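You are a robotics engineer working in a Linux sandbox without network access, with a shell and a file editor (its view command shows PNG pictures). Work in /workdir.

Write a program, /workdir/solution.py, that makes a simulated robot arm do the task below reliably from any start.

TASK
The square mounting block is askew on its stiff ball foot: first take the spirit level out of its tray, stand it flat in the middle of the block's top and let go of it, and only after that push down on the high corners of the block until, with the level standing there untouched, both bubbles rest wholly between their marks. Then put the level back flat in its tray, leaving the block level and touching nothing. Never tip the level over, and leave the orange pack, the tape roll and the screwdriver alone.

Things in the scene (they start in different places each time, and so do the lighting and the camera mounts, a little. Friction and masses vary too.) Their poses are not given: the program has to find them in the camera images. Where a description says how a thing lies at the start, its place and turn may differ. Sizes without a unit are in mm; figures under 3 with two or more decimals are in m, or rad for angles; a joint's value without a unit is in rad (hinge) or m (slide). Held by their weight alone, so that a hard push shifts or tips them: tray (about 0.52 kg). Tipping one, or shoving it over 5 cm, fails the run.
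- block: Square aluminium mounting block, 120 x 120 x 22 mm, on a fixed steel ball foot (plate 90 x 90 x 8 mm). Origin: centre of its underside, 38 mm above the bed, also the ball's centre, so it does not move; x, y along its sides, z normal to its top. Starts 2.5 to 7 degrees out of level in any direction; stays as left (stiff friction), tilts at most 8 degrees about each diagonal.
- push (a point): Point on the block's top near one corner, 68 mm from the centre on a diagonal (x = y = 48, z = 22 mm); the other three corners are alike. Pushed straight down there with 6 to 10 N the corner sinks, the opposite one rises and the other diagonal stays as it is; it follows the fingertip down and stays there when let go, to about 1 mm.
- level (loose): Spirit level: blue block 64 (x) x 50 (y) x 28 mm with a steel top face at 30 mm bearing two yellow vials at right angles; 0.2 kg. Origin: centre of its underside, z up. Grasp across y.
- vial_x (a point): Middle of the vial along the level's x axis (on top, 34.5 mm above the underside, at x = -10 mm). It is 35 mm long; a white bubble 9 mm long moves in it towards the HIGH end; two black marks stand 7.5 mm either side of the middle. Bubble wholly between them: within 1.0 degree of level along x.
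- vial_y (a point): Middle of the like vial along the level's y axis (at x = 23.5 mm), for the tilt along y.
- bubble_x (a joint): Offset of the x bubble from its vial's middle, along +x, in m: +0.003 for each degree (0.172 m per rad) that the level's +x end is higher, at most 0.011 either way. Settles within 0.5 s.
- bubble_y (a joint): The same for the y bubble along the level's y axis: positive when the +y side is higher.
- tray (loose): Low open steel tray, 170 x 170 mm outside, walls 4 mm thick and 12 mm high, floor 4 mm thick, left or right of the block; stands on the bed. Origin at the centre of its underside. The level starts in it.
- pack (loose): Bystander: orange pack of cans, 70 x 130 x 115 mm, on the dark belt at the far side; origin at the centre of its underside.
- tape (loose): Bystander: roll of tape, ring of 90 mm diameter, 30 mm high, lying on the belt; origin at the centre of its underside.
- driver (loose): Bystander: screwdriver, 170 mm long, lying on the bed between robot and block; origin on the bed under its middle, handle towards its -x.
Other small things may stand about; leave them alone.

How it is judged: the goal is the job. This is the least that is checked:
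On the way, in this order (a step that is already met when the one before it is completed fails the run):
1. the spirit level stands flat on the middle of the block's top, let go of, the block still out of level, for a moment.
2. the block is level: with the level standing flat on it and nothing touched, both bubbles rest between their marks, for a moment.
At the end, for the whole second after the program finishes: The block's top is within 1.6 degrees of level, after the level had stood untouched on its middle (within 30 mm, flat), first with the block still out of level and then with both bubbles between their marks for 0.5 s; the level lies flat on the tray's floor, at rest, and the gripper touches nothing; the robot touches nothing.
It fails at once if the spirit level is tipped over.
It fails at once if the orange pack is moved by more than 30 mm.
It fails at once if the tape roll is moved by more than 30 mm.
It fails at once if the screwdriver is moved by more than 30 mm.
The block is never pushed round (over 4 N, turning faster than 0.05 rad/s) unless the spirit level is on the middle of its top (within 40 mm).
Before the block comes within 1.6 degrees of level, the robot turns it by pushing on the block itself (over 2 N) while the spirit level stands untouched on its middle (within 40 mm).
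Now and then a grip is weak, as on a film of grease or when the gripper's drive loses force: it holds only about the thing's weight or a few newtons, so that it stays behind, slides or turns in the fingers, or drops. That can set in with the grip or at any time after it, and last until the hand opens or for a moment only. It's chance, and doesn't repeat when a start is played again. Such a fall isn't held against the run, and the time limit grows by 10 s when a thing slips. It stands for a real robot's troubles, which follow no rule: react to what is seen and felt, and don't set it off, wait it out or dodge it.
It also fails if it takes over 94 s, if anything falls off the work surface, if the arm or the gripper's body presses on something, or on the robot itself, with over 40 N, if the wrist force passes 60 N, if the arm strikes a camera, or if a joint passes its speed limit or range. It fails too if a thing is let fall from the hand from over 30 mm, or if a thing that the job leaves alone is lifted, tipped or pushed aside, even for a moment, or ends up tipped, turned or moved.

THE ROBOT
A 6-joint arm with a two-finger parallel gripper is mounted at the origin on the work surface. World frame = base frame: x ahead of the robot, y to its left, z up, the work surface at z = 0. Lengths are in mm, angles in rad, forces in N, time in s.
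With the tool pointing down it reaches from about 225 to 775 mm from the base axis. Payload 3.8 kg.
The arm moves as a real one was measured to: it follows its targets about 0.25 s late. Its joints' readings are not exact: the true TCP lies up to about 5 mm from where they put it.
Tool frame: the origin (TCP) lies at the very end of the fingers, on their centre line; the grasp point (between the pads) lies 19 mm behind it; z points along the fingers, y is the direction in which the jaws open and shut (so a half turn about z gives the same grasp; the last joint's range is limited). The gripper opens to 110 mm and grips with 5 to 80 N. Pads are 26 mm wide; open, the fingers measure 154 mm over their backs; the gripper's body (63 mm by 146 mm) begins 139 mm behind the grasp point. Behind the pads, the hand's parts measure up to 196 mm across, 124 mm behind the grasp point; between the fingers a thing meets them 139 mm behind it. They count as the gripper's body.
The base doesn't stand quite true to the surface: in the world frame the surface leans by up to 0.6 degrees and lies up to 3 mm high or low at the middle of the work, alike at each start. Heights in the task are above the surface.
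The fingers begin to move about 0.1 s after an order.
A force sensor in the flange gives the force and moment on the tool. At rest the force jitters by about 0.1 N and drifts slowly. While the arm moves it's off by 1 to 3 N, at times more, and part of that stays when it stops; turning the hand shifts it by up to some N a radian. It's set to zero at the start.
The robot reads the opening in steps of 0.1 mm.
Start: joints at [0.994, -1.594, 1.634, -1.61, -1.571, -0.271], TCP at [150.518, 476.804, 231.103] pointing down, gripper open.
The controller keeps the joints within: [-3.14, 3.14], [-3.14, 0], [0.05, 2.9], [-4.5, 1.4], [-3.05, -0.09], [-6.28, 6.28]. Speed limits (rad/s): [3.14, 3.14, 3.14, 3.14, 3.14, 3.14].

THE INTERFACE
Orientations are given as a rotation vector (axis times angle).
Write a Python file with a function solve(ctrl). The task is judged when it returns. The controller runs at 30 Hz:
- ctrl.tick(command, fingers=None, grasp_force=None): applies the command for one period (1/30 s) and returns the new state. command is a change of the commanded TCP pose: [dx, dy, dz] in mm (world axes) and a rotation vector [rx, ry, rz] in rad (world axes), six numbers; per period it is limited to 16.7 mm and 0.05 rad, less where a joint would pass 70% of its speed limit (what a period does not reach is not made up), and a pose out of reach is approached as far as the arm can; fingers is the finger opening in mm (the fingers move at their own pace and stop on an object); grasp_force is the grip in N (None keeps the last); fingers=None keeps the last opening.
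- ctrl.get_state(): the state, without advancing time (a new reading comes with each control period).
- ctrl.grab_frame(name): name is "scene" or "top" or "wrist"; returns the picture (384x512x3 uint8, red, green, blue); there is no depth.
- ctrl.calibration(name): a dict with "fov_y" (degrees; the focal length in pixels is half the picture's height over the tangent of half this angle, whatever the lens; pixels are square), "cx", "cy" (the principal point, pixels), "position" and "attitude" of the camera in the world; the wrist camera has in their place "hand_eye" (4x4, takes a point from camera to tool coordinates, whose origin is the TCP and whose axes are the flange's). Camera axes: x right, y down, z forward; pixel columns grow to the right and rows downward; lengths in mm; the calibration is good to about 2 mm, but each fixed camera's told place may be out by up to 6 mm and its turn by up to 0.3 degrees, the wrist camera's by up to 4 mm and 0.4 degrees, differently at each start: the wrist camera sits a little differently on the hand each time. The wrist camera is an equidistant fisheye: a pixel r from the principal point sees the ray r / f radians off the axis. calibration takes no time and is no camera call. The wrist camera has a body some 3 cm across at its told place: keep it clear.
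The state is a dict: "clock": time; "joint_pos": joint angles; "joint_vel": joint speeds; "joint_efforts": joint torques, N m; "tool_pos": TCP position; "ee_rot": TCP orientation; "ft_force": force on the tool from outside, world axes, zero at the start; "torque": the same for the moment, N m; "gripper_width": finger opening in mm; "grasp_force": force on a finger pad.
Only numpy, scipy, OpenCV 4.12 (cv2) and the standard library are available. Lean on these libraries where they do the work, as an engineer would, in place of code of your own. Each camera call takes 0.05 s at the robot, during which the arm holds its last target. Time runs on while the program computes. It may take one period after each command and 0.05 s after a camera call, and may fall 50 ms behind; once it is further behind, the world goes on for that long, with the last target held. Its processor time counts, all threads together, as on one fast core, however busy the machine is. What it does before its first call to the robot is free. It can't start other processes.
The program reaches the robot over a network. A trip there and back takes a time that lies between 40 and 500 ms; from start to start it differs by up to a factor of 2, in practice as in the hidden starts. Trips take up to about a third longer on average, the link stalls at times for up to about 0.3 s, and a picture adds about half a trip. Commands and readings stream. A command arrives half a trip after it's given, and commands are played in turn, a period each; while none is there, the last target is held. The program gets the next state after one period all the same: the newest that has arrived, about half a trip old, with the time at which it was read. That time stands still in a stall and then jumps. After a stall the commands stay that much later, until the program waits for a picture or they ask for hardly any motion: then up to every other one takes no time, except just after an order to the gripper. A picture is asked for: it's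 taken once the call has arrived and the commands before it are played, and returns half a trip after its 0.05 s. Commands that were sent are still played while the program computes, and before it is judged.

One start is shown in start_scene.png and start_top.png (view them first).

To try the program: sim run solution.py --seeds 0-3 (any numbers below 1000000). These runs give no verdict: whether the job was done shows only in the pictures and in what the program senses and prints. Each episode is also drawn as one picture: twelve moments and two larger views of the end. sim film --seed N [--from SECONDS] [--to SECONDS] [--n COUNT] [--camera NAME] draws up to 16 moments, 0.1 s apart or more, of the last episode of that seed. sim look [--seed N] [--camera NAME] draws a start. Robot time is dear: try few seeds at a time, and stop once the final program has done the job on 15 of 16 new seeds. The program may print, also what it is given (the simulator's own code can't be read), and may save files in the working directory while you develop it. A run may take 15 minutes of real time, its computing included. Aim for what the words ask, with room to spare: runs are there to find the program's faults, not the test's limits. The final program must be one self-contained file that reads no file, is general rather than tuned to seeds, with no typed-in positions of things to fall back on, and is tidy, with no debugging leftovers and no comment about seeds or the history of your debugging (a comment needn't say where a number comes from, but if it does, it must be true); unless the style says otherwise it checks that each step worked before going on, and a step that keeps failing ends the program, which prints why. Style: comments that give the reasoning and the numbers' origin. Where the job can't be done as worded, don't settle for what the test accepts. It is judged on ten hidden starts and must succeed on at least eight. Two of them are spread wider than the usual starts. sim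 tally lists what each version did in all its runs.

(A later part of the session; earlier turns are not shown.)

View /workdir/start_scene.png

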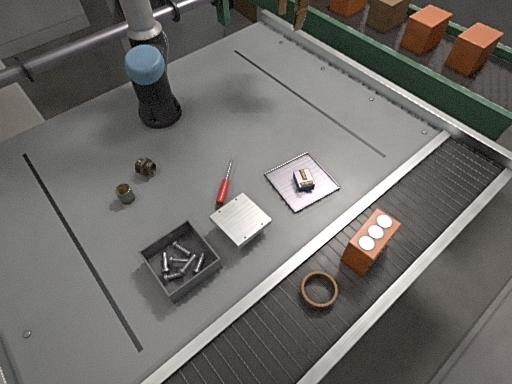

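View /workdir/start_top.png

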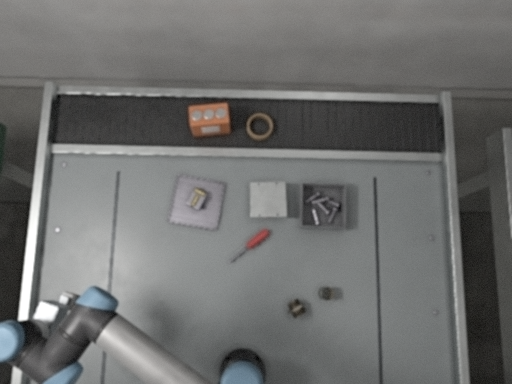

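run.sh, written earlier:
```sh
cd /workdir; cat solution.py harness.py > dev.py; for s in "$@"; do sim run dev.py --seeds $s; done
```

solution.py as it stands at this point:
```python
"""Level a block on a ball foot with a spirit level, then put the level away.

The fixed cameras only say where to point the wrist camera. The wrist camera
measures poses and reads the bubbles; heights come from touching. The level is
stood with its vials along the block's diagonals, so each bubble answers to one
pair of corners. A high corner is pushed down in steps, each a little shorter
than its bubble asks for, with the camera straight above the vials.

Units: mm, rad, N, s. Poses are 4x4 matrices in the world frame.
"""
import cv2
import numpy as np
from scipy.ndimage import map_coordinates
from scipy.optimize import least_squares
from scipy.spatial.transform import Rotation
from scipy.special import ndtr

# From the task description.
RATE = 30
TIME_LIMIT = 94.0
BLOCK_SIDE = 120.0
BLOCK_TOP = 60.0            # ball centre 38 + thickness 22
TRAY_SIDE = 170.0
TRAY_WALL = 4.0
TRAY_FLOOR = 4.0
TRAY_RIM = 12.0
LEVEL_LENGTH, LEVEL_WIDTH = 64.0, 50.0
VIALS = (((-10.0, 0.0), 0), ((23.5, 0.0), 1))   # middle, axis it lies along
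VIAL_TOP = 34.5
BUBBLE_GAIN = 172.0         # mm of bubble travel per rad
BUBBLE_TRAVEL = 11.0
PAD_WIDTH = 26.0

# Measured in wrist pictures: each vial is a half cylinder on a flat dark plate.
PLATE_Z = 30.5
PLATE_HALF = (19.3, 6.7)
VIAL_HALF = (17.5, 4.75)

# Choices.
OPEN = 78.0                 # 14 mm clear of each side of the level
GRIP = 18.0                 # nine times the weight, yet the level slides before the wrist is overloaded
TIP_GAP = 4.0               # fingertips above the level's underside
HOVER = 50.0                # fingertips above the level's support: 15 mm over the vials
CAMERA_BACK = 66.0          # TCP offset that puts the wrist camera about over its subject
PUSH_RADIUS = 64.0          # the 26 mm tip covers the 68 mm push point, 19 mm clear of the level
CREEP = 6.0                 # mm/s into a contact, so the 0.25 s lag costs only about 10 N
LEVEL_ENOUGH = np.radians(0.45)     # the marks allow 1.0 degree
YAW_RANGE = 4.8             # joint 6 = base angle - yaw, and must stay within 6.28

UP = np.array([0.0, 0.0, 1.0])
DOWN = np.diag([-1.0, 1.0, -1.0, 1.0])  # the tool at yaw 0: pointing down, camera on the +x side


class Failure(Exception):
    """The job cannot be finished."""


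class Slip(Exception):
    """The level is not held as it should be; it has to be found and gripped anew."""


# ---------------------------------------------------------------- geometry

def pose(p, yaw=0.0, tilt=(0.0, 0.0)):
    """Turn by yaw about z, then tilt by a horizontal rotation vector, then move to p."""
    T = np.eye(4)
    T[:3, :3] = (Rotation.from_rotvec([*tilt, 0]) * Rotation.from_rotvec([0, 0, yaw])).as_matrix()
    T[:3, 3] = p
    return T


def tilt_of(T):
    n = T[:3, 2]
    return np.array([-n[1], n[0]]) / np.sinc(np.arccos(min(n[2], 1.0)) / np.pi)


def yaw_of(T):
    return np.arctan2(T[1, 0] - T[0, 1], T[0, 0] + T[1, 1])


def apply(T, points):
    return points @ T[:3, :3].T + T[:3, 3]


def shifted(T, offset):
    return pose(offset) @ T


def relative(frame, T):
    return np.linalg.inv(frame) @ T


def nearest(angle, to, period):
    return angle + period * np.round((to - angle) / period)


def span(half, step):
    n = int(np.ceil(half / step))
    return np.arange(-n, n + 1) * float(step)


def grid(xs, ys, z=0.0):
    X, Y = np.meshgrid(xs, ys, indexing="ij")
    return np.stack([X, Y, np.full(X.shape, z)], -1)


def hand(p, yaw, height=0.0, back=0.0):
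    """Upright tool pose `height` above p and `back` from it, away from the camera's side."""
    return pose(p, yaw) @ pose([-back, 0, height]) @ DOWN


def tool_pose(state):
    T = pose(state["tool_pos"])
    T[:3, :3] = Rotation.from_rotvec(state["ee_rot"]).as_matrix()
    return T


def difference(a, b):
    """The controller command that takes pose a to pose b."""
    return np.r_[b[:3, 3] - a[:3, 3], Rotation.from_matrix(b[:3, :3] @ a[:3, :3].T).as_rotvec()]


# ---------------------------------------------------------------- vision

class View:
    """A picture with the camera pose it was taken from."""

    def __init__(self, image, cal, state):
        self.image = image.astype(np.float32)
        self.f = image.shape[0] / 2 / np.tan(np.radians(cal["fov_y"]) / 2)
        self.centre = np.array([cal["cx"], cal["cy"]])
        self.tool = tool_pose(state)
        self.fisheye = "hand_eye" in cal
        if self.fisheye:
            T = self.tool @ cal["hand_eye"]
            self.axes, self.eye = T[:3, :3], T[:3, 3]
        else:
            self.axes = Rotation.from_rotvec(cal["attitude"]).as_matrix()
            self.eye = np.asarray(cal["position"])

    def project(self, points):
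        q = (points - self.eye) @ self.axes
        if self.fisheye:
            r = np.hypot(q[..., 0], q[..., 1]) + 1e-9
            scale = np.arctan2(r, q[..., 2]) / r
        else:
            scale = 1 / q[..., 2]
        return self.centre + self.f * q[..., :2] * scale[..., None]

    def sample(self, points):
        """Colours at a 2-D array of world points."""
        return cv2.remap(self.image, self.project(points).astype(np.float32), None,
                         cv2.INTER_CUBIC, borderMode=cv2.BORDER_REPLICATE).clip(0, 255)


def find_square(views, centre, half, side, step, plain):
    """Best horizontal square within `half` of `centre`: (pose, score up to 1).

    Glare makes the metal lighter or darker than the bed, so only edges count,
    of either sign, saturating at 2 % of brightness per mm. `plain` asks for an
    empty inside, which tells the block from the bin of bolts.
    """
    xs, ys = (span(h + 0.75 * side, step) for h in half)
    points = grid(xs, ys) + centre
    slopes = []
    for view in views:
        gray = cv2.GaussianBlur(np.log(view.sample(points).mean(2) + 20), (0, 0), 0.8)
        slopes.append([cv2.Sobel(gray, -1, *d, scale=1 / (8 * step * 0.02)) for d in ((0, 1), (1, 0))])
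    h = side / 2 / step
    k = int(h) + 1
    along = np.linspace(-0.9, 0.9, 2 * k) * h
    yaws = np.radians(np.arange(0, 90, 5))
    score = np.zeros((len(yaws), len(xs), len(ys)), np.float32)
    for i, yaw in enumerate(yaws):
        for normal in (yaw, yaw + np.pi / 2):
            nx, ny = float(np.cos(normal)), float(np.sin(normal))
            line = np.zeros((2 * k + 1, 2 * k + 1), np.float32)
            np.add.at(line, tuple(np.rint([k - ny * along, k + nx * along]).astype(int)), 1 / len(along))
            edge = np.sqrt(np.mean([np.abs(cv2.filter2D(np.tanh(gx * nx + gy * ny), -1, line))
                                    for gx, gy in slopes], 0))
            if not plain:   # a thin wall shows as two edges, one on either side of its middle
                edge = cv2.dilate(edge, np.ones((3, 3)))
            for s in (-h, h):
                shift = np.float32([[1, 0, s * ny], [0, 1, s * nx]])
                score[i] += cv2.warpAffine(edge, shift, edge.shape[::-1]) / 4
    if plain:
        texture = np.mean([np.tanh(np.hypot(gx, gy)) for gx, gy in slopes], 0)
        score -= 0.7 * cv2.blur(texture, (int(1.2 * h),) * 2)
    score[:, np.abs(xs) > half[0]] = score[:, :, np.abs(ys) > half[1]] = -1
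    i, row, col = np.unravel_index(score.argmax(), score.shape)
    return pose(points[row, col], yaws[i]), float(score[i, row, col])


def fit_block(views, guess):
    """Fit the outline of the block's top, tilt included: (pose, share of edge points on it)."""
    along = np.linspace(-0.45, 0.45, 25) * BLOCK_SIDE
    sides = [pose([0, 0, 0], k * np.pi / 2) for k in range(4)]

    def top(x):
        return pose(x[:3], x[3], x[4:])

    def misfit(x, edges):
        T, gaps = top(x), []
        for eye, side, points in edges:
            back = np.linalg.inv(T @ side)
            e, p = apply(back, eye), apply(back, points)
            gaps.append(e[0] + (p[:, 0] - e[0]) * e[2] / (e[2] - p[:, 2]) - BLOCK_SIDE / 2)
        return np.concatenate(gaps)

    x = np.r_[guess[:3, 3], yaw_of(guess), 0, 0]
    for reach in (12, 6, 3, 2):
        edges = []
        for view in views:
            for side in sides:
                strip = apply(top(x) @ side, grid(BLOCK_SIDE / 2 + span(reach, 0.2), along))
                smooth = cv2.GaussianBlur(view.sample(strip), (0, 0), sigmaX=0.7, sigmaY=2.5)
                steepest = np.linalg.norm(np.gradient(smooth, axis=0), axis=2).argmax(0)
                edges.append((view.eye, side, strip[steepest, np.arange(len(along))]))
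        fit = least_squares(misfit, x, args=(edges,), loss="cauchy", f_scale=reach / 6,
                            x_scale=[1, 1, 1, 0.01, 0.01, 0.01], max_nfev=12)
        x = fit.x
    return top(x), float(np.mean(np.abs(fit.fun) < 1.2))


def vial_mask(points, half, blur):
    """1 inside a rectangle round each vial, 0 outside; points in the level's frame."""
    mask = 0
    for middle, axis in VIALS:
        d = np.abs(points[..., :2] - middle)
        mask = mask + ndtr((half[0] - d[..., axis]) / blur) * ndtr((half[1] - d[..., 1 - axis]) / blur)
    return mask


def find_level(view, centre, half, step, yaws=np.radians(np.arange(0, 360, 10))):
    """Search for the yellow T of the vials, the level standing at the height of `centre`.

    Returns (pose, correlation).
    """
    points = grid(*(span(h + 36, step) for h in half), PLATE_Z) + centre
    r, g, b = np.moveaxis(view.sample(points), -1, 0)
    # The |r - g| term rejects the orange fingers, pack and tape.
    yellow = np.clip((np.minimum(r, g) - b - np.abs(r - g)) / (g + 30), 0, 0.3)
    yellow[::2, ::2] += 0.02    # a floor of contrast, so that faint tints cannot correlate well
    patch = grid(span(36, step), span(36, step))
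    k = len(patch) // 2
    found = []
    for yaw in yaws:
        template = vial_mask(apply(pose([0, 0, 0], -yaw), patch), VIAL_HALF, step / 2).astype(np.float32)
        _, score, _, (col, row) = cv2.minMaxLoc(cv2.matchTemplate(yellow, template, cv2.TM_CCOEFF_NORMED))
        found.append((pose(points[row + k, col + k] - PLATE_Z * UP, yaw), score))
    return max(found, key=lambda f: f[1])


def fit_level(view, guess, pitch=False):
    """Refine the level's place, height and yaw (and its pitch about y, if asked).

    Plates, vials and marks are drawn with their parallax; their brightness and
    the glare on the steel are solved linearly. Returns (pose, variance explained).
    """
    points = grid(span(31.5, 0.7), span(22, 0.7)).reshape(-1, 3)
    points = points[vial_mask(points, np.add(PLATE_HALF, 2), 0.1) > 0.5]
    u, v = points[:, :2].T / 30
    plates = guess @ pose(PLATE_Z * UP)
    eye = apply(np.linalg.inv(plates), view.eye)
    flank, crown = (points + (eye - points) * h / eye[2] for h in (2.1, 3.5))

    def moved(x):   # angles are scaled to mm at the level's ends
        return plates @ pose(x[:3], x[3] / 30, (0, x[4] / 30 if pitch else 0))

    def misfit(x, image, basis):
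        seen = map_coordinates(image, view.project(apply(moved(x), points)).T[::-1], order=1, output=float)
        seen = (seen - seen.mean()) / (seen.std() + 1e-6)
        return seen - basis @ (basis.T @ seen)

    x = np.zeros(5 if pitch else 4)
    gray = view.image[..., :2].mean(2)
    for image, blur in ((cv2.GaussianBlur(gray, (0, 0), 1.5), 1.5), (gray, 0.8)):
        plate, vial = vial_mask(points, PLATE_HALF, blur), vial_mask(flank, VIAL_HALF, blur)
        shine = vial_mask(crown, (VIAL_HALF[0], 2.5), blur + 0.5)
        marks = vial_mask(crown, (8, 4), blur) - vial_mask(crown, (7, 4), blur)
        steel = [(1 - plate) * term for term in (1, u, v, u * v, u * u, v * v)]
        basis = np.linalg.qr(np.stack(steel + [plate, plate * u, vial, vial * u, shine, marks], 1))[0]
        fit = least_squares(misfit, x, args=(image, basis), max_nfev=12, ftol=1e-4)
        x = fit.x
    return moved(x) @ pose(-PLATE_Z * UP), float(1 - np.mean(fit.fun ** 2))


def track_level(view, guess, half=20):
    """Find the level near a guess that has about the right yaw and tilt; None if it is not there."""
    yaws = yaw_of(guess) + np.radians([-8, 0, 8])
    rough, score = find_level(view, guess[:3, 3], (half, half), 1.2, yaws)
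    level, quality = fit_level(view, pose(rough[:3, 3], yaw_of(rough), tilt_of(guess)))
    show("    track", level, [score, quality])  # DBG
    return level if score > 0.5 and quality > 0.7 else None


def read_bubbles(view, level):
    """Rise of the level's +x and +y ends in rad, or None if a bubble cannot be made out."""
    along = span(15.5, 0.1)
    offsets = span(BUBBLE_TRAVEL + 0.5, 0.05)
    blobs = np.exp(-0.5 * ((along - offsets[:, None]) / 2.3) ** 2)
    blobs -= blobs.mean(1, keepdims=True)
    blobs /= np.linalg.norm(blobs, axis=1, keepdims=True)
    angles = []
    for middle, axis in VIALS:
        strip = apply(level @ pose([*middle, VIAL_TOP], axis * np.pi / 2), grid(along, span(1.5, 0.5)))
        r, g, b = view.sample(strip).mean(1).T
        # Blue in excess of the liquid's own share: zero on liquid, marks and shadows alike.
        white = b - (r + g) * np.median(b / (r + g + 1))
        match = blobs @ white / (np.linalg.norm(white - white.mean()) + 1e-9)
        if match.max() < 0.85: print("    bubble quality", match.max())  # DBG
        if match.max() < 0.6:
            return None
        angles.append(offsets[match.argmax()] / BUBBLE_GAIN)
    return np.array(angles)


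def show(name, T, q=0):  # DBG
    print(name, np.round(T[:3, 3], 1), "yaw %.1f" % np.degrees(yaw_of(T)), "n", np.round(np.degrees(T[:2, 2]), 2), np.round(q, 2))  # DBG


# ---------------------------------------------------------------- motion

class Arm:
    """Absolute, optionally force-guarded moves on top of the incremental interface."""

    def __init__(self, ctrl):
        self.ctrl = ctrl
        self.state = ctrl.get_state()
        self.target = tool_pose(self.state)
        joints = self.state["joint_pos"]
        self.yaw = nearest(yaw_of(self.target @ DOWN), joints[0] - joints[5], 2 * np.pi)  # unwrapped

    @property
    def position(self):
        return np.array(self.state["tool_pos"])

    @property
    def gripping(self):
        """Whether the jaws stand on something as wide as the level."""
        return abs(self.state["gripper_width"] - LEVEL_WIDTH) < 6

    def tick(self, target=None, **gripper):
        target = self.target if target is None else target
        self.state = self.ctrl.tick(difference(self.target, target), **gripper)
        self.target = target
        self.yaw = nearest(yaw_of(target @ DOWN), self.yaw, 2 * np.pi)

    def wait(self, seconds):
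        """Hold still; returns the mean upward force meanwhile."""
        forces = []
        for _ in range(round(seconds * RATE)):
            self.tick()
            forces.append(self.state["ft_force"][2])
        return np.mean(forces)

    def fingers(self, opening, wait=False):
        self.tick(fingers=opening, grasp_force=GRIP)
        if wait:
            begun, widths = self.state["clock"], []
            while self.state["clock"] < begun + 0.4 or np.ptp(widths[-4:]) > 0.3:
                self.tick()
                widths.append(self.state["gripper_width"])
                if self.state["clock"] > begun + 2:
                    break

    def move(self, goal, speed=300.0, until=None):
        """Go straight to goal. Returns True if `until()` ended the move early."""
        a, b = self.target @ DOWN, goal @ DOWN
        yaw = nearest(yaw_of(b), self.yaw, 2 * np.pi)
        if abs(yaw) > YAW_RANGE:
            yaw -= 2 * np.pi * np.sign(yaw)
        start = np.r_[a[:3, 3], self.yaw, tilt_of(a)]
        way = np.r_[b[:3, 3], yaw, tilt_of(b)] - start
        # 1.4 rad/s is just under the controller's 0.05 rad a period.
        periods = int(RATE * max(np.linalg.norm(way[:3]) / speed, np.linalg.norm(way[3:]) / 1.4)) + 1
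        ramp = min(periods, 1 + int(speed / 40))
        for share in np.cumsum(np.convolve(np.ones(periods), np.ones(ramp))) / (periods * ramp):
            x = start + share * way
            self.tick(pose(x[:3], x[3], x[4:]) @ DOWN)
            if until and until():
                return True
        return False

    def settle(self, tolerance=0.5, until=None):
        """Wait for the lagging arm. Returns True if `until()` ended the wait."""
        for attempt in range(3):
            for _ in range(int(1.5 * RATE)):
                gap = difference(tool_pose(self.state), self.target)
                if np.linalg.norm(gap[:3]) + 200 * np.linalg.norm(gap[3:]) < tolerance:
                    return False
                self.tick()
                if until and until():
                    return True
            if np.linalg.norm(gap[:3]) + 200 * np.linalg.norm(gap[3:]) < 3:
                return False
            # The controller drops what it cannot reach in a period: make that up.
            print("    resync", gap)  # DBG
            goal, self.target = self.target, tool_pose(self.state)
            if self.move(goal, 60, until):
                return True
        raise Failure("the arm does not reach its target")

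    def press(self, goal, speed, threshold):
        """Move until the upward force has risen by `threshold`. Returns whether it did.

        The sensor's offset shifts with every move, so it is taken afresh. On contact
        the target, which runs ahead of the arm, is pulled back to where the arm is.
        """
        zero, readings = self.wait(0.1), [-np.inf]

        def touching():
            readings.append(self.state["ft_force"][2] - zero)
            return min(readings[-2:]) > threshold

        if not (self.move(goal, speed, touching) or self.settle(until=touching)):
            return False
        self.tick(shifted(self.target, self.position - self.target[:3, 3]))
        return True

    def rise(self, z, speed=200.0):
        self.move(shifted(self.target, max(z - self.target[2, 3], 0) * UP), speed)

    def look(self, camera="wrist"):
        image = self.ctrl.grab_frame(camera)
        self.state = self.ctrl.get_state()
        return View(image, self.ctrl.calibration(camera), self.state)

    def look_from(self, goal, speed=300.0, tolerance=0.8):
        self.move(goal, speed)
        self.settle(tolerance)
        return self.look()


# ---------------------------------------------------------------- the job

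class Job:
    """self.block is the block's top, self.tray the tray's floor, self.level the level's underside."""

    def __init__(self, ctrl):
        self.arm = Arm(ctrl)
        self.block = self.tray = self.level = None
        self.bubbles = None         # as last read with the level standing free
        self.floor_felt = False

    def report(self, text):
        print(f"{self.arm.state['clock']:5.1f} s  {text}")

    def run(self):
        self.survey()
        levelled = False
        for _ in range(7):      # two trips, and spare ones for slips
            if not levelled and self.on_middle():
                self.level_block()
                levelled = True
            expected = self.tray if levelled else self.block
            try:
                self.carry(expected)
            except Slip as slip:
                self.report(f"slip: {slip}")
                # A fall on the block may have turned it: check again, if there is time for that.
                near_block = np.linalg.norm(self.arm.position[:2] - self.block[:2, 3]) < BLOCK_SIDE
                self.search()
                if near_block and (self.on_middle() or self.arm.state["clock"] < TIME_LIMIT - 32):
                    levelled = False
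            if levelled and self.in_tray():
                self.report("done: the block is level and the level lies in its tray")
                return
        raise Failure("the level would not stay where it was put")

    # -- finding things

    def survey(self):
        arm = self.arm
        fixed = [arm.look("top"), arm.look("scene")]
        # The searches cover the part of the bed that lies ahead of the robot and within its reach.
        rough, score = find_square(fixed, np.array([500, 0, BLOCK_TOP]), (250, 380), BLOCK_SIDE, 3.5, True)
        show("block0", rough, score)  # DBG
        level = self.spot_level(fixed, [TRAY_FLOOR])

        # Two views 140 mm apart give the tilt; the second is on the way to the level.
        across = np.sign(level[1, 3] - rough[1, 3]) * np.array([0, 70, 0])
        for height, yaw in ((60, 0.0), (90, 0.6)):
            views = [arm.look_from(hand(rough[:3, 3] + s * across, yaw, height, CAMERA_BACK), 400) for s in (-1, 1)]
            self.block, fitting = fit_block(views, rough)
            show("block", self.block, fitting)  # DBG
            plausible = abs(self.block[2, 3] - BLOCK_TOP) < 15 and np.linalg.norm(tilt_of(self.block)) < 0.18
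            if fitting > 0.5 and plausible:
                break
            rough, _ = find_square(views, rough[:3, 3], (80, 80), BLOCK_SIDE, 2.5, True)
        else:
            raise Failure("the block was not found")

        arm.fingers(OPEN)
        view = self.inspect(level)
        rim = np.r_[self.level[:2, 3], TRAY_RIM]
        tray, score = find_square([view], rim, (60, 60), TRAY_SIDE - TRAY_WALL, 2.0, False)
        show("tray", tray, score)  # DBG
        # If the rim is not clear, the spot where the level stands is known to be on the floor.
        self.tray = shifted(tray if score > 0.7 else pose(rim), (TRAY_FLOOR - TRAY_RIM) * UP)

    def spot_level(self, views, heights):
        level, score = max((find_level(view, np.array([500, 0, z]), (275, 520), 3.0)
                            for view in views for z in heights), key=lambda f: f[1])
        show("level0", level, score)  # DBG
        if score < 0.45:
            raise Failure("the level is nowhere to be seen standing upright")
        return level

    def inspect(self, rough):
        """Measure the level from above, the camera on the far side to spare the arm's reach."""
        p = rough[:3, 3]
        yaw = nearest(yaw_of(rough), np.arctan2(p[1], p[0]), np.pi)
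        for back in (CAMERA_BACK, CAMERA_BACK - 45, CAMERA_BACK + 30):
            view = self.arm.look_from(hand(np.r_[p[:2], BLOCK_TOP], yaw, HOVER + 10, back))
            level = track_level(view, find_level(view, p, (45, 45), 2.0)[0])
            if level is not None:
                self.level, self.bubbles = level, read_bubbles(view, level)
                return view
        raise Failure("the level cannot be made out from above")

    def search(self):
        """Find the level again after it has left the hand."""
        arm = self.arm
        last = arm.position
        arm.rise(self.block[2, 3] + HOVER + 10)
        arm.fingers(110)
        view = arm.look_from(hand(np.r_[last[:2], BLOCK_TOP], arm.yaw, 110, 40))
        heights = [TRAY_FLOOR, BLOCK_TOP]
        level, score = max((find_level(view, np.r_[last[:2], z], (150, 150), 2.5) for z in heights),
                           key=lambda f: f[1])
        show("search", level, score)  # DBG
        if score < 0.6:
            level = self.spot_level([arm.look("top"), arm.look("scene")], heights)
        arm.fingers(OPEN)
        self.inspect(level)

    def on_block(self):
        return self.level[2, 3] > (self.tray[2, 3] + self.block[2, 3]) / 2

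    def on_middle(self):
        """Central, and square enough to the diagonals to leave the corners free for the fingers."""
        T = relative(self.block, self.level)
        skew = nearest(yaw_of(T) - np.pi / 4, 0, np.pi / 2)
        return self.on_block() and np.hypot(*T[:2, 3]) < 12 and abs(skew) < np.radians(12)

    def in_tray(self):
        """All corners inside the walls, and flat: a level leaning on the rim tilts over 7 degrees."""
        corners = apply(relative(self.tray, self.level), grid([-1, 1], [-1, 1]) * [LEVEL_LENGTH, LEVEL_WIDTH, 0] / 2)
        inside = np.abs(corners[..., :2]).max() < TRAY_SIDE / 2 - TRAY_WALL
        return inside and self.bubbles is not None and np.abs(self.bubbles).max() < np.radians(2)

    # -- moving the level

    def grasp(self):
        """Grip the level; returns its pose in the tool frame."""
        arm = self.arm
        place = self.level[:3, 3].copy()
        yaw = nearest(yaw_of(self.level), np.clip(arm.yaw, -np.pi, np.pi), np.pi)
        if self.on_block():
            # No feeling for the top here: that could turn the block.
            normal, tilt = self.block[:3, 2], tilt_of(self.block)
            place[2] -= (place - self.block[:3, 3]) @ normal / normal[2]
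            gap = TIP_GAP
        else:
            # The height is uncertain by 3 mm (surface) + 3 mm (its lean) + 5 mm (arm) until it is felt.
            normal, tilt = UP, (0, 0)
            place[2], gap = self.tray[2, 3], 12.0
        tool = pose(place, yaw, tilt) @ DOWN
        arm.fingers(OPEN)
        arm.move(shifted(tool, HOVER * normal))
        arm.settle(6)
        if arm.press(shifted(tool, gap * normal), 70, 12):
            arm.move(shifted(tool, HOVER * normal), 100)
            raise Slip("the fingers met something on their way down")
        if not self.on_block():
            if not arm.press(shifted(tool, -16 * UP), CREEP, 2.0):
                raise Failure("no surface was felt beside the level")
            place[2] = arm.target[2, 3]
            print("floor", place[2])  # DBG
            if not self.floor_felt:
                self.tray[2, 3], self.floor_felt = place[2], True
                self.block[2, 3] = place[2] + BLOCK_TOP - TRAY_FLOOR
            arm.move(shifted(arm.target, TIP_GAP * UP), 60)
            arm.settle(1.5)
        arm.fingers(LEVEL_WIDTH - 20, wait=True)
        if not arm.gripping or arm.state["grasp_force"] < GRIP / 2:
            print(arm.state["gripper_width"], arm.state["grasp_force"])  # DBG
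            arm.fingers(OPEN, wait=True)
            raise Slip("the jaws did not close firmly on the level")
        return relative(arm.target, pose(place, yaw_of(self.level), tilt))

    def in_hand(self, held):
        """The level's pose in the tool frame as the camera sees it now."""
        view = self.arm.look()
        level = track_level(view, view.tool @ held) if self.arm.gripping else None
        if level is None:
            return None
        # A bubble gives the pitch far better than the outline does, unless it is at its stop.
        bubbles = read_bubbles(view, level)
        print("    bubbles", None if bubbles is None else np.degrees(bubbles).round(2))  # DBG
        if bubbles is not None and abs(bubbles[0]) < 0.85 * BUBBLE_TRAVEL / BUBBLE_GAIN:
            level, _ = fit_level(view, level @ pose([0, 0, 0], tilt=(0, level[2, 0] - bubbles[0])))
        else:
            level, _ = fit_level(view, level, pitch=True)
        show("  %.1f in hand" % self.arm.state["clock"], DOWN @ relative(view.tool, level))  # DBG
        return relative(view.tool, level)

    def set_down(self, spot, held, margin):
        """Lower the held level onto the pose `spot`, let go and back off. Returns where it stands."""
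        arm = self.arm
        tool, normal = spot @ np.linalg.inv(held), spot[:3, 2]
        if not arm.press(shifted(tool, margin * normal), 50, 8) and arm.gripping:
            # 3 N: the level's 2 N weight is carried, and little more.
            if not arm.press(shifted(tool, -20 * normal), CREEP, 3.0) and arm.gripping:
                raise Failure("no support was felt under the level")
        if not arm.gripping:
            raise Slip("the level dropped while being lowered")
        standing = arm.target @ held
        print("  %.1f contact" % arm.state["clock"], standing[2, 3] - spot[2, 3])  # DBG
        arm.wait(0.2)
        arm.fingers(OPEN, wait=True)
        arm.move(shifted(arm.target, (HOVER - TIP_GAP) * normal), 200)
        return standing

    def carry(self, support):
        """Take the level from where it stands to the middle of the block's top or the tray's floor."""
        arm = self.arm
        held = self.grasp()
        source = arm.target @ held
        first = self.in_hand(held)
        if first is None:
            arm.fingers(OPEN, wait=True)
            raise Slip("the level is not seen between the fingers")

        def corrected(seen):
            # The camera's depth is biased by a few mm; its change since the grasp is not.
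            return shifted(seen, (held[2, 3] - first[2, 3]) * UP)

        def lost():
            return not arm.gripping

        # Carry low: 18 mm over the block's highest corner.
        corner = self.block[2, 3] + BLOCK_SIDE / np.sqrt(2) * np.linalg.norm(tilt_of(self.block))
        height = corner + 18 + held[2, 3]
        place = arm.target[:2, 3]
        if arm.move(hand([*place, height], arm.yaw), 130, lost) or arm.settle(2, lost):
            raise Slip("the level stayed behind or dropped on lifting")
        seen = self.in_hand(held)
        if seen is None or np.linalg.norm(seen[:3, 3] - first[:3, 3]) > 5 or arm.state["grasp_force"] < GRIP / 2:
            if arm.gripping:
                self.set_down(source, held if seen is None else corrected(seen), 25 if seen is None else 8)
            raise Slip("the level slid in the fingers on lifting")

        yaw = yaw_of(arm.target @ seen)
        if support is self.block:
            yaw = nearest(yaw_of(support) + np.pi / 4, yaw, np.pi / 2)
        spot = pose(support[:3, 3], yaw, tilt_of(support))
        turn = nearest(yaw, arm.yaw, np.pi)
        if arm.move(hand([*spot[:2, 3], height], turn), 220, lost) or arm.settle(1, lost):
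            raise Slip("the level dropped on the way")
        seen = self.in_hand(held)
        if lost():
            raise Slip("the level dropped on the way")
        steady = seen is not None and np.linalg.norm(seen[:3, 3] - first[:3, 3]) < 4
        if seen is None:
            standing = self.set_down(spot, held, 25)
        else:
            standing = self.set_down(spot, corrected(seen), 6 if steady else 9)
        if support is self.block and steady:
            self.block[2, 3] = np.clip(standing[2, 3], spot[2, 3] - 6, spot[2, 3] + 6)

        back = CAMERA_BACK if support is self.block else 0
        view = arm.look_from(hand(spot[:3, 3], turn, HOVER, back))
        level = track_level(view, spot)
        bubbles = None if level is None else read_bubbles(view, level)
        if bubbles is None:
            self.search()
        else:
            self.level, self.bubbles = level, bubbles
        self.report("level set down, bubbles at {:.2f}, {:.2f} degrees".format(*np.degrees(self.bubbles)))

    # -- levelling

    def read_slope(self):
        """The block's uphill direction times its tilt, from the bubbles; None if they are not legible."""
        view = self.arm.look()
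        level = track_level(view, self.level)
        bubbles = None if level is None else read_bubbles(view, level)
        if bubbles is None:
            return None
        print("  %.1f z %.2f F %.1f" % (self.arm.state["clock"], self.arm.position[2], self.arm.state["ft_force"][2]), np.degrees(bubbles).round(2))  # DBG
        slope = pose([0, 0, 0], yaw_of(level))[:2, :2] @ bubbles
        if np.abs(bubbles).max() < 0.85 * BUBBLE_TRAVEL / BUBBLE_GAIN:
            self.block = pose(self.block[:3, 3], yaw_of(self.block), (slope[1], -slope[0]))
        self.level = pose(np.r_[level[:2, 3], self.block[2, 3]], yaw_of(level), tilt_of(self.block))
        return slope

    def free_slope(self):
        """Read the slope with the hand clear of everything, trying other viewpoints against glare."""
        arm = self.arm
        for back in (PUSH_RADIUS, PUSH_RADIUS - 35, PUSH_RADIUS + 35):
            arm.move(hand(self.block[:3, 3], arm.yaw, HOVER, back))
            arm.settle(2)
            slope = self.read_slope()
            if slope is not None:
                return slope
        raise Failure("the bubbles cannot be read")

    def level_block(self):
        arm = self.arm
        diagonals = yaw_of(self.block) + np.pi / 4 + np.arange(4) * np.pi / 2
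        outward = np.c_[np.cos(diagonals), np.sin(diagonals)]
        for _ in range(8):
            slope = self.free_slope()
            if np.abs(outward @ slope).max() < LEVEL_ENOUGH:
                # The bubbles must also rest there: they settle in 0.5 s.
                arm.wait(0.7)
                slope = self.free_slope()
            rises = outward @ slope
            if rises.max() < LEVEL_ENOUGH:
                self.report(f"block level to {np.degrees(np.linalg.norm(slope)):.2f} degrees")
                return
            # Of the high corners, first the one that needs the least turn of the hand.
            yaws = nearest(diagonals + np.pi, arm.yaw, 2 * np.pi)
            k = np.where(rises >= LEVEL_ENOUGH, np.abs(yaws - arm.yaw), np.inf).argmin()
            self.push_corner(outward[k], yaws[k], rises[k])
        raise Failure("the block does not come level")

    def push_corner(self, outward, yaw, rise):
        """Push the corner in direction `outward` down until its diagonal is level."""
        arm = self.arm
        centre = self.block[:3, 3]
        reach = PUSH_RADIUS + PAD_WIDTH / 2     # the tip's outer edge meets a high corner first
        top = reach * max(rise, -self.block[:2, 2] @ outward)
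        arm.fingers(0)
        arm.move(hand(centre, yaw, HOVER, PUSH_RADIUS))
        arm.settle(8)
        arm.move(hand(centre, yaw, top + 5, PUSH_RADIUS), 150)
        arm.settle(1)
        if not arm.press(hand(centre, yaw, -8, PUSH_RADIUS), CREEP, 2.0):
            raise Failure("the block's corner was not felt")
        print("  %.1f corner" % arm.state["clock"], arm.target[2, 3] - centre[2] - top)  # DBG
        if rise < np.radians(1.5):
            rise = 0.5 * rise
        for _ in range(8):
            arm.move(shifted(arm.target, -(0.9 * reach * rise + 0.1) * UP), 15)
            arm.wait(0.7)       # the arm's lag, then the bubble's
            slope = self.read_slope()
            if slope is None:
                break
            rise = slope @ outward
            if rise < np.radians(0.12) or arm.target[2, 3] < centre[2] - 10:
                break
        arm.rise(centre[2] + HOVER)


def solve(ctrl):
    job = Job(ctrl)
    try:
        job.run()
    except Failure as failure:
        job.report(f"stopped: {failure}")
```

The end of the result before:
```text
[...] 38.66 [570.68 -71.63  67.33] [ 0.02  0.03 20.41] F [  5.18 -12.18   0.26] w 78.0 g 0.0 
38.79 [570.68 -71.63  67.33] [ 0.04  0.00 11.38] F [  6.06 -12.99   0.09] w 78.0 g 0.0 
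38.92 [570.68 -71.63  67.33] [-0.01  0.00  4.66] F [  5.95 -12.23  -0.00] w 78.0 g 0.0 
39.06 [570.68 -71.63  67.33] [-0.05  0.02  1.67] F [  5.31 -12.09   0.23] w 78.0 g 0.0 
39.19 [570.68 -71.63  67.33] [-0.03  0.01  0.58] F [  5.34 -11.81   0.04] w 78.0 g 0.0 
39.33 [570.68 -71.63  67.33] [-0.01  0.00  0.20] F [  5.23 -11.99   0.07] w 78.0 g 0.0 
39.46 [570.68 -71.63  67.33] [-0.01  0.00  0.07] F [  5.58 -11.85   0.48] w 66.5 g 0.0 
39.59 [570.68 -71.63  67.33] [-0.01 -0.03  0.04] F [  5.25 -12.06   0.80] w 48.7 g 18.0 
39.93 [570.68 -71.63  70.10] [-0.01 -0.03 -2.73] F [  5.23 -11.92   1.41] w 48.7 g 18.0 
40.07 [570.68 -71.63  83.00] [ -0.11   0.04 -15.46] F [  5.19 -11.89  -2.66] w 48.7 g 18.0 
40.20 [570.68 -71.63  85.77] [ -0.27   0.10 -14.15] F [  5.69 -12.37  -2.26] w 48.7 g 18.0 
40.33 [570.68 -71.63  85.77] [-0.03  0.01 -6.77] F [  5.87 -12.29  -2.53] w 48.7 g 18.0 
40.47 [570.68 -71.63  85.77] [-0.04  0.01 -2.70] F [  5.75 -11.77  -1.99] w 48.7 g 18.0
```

```bash
cd /workdir; python3 - <<'E'
s=open('solution.py').read()
def rep(a,b):
    global s
    assert s.count(a)==1,a
    s=s.replace(a,b)
rep('''PAD_WIDTH = 26.0
''','''BUBBLE_TIME = 0.5
''')
rep('''VIAL_HALF = (17.5, 4.75)
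''','''VIAL_HALF = (17.5, 4.75)
# Measured: a corner comes back up by this much when the finger leaves it.
SPRING_BACK = np.radians(0.28)
''')
rep("PUSH_RADIUS = 64.0          # the 26 mm tip covers the 68 mm push point, 19 mm clear of the level","PUSH_RADIUS = 66.0          # the fingertip covers the 68 mm push point, some 20 mm clear of the level")
rep('''        reach = PUSH_RADIUS + PAD_WIDTH / 2     # the tip's outer edge meets a high corner first
        top = reach * max(''','''        top = PUSH_RADIUS * max(''')
rep("top + 5,","top + 6,")
rep('''        if rise < np.radians(1.5):
            rise = 0.5 * rise
''','')
rep("-(0.9 * reach * rise + 0.1) * UP","-0.9 * PUSH_RADIUS * rise * UP")
rep("arm.wait(0.7)       # the arm's lag, then the bubble's","arm.wait(0.3 + BUBBLE_TIME)     # the arm's lag, then the bubble's")
rep('''            rise = slope @ outward
            if rise < np.radians(0.12)''','''            rise = slope @ outward + SPRING_BACK
            if rise < np.radians(0.2)''')
rep('''            raise Slip("the level dropped on the way")
        seen = self.in_hand(held)
''','''            raise Slip("the level dropped on the way")
        arm.wait(BUBBLE_TIME)   # braking swings the bubbles
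        seen = self.in_hand(held)
''')
rep('''                # The bubbles must also rest there: they settle in 0.5 s.
                arm.wait(0.7)''','''                arm.wait(2 * BUBBLE_TIME)   # the bubbles must also rest there''')
open('solution.py','w').write(s)
E
bash run.sh 1 2 3 4 | grep -v track
```

```text
seed 1: ran (51.62 s, 0.91 s of it while the program computed)
  peaks (forces smoothed over 0.04 s; joint_speed as a share of its limit): {'wrist_N': 8.45, 'joint_speed': 0.44}
  printed:
    block0 [556.  42.  60.] yaw 70.0 n [0. 0.] 0.76
    level0 [599. 276.   4.] yaw 10.0 n [0. 0.] 0.78
    block [560.8  40.6  59.9] yaw 71.8 n [-2.36  1.83] 0.92
    tray [591.5 296.9  12. ] yaw 75.0 n [0. 0.] 0.93
    floor 8.199477089407566
        bubbles [0.   0.02]
      11.5 in hand [ 1.   1.3 -2.5] yaw -0.8 n [-0.02  0.  ] 0
        bubbles [-0.2  0.1]
      12.9 in hand [ 0.9  1.3 -2.7] yaw -0.8 n [ 0.17 -0.  ] 0
        bubbles [-0.17  0.47]
      15.4 in hand [2.  1.6 0.1] yaw -0.5 n [ 0.14 -0.  ] 0
      17.8 contact 1.249382427250879
     20.1 s  level set down, bubbles at 0.73, -3.40 degrees
      20.3 z 114.32 F -0.3 [ 0.73 -3.38]
      24.9 corner -2.5204765081076688
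      26.1 z 64.04 F 7.1 [ 0.73 -1.02]
      27.1 z 62.81 F 7.7 [0.7  0.07]
      28.1 z 62.60 F 7.8 [0.7  0.32]
      29.1 z 114.88 F -0.3 [ 0.75 -0.07]
      33.6 corner -1.764674216865252
      34.6 z 64.17 F 4.9 [ 0.33 -0.12]
      35.6 z 63.66 F 6.2 [-0.02 -0.12]
      36.5 z 63.42 F 6.4 [-0.23 -0.1 ]
      37.6 z 114.85 F 0.1 [ 0.2  -0.08]
      38.7 z 115.45 F -0.2 [ 0.22 -0.1 ]
     38.7 s  block level to 0.24 degrees
        bubbles [ 0.17 -0.08]
      41.5 in hand [ 0.7  1.1 -4. ] yaw 179.8 n [-0.05  0.  ] 0
        bubbles [0.07 0.  ]
      42.3 in hand [ 0.5  1.  -4.3] yaw 179.7 n [ 0.08 -0.  ] 0
        bubbles [ 0.   -0.12]
      45.0 in hand [ 0.2  1.1 -5.6] yaw 179.4 n [ 0.03 -0.  ] 0
      48.4 contact 0.5981252376104536
     50.2 s  level set down, bubbles at 0.03, 0.07 degrees
     50.2 s  done: the block is level and the level lies in its tray
    saved d/r002.pk
seed 1 drawn, picture: /workdir/pics/film_8_1.png
1 run
seed 2: ran (51.45 s, 0.97 s of it while the program computed)
  peaks (forces smoothed over 0.04 s; joint_speed as a share of its limit): {'wrist_N': 10.26, 'joint_speed': 0.44}
  printed:
    block0 [566.5 -42.   60. ] yaw 35.0 n [0. 0.] 0.71
    level0 [524. 267.   4.] yaw 50.0 n [0. 0.] 0.75
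    block [559.3 -41.5  59.8] yaw 33.4 n [-4.89  3.25] 0.99
    tray [531.2 257.9  12. ] yaw 5.0 n [0. 0.] 0.98
    floor 7.159345427141143
        bubbles [-0.02  0.05]
      11.8 in hand [ 0.4 -1.7 -2. ] yaw 0.1 n [-0. -0.] 0
        bubbles [-0.18  0.  ]
      13.1 in hand [ 0.4 -1.7 -2.1] yaw 0.1 n [0.16 0.  ] 0
        bubbles [0.28 0.58]
      16.0 in hand [ 0.5 -1.9 -2.8] yaw 0.3 n [-0.28 -0.  ] 0
      18.9 contact -1.2768820801368364
     21.1 s  level set down, bubbles at -1.93, -3.66 degrees
      21.3 z 113.06 F -0.0 [-1.93 -3.63]
      23.7 corner 0.3154358447875527
      24.7 z 63.23 F 7.1 [-0.88 -3.61]
      25.8 z 62.12 F 6.8 [-0.02 -3.61]
      26.7 z 61.85 F 7.2 [ 0.23 -3.63]
      27.7 z 111.26 F 0.2 [-0.2  -3.58]
      31.8 corner 0.031102290681943146
      33.0 z 65.31 F 7.2 [-0.15 -1.67]
      34.1 z 63.54 F 8.1 [-0.12 -0.18]
      35.0 z 63.11 F 7.9 [-0.12  0.25]
      36.0 z 111.27 F -0.1 [-0.15 -0.22]
      37.2 z 111.88 F -0.1 [-0.15 -0.22]
     37.2 s  block level to 0.26 degrees
        bubbles [-0.27 -0.02]
      40.9 in hand [-5.2 -1.8 -1.5] yaw -0.6 n [ 0.12 -0.  ] 0
        bubbles [-0.18  0.05]
      41.7 in hand [-5.3 -1.8 -1.6] yaw -0.6 n [ 0.18 -0.  ] 0
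        bubbles [-0.23 -0.03]
      44.5 in hand [-5.3 -1.8 -1.3] yaw -0.5 n [ 0.22 -0.  ] 0
      48.2 contact -1.0388718230834009
     50.0 s  level set down, bubbles at 0.02, 0.03 degrees
     50.0 s  done: the block is level and the level lies in its tray
    saved d/r003.pk
seed 2 drawn, picture: /workdir/pics/film_9_2.png
1 run
seed 3: ran (49.34 s, 0.89 s of it while the program computed)
  peaks (forces smoothed over 0.04 s; joint_speed as a share of its limit): {'wrist_N': 9.17, 'joint_speed': 0.48}
  printed:
    block0 [542. -77.  60.] yaw 30.0 n [0. 0.] 0.85
    level0 [ 572. -348.    4.] yaw -110.0 n [0. 0.] 0.85
    block [542.3 -74.3  61.7] yaw 29.9 n [ 2.63 -2.07] 0.98
    tray [ 554.9 -345.4   12. ] yaw 80.0 n [0. 0.] 0.98
    floor 7.355747924561423
        bubbles [0. 0.]
      12.0 in hand [ 1.4 -1.5 -1.2] yaw 0.3 n [-0.01 -0.  ] 0
        bubbles [-0.08 -0.07]
      13.4 in hand [ 1.4 -1.5 -1.1] yaw 0.4 n [0.07 0.  ] 0
        bubbles [-0.03  0.12]
      16.0 in hand [ 1.1 -1.6 -2.5] yaw -0.2 n [ 0.03 -0.  ] 0
      18.8 contact -1.744372661233136
     21.1 s  level set down, bubbles at 0.58, -2.80 degrees
      21.2 z 113.27 F -0.5 [ 0.58 -2.76]
      25.3 corner 0.020635544648839765
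      26.4 z 62.22 F 7.5 [ 0.65 -0.67]
      27.4 z 61.24 F 7.3 [0.68 0.25]
      28.3 z 110.98 F -0.5 [ 0.7  -0.17]
      32.4 corner 0.3524609874480932
      33.4 z 62.40 F 4.8 [ 0.2  -0.18]
      34.3 z 61.99 F 5.8 [-0.1 -0.2]
      35.3 z 110.99 F -0.7 [ 0.33 -0.17]
      36.4 z 111.62 F -0.4 [ 0.33 -0.2 ]
     36.4 s  block level to 0.39 degrees
        bubbles [ 0.35 -0.07]
      39.1 in hand [-1.1 -1.4 -4.6] yaw 179.3 n [ 0.01 -0.  ] 0
        bubbles [0.18 0.02]
      39.9 in hand [-1.3 -1.4 -4.9] yaw 179.3 n [ 0.17 -0.  ] 0
        bubbles [-0.15 -0.05]
      42.5 in hand [-0.4 -1.3 -3.6] yaw 179.8 n [-0.14  0.  ] 0
      46.1 contact -0.6585216434707268
     47.9 s  level set down, bubbles at 0.13, -0.02 degrees
     47.9 s  done: the block is level and the level lies in its tray
    saved d/r004.pk
seed 3 drawn, picture: /workdir/pics/film_10_3.png
1 run
seed 4: ran (52.07 s, 0.84 s of it while the program computed)
  peaks (forces smoothed over 0.04 s; joint_speed as a share of its limit): {'wrist_N': 10.28, 'joint_speed': 0.47}
  printed:
    block0 [591.  -66.5  60. ] yaw 30.0 n [0. 0.] 0.9
    level0 [557. 231.   4.] yaw 30.0 n [0. 0.] 0.8
    block [597.4 -65.3  57.8] yaw 30.0 n [-4.62 -0.61] 0.98
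    tray [564.3 229.2  12. ] yaw 0.0 n [0. 0.] 0.94
    floor 7.565060438246253
        bubbles [ 0.   -0.03]
      11.9 in hand [ 0.8 -1.3 -4.7] yaw 0.1 n [-0.01 -0.  ] 0
        bubbles [-0.1  -0.02]
      13.2 in hand [ 0.8 -1.4 -4.9] yaw 0.1 n [0.08 0.  ] 0
        bubbles [-0.07 -0.45]
      16.1 in hand [ 0.5 -1.5 -5.7] yaw 0.1 n [0.04 0.  ] 0
      19.0 contact -1.546105501394777
     21.3 s  level set down, bubbles at 3.66, 1.15 degrees
      21.4 z 113.42 F 0.6 [3.66 1.1 ]
      25.5 corner 0.6331754672493832
      26.5 z 64.08 F 6.3 [3.7  0.63]
      27.5 z 63.21 F 7.0 [ 3.68 -0.07]
      28.5 z 63.00 F 7.1 [ 3.68 -0.28]
      29.5 z 111.45 F -0.5 [3.68 0.18]
      33.3 corner 2.0141966414875263
      34.5 z 66.04 F 6.3 [1.83 0.18]
      35.6 z 64.10 F 7.1 [0.35 0.17]
      36.6 z 63.51 F 7.5 [-0.25  0.13]
      37.6 z 111.45 F -0.7 [0.18 0.12]
      38.8 z 112.02 F -0.5 [0.17 0.12]
     38.8 s  block level to 0.20 degrees
        bubbles [0.12 0.08]
      41.5 in hand [-0.3 -1.1 -6.1] yaw -179.6 n [-0.05 -0.  ] 0
        bubbles [-0.07  0.02]
      42.4 in hand [-0.5 -1.1 -6.5] yaw -179.6 n [-0.05 -0.  ] 0
        bubbles [ 0.05 -0.2 ]
      45.2 in hand [-0.2 -1.1 -5.4] yaw -179.9 n [0.08 0.  ] 0
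      48.8 contact -0.8862843555866435
     50.6 s  level set down, bubbles at 0.05, 0.00 degrees
     50.6 s  done: the block is level and the level lies in its tray
    saved d/r005.pk
seed 4 drawn, picture: /workdir/pics/film_11_4.png
1 run
```

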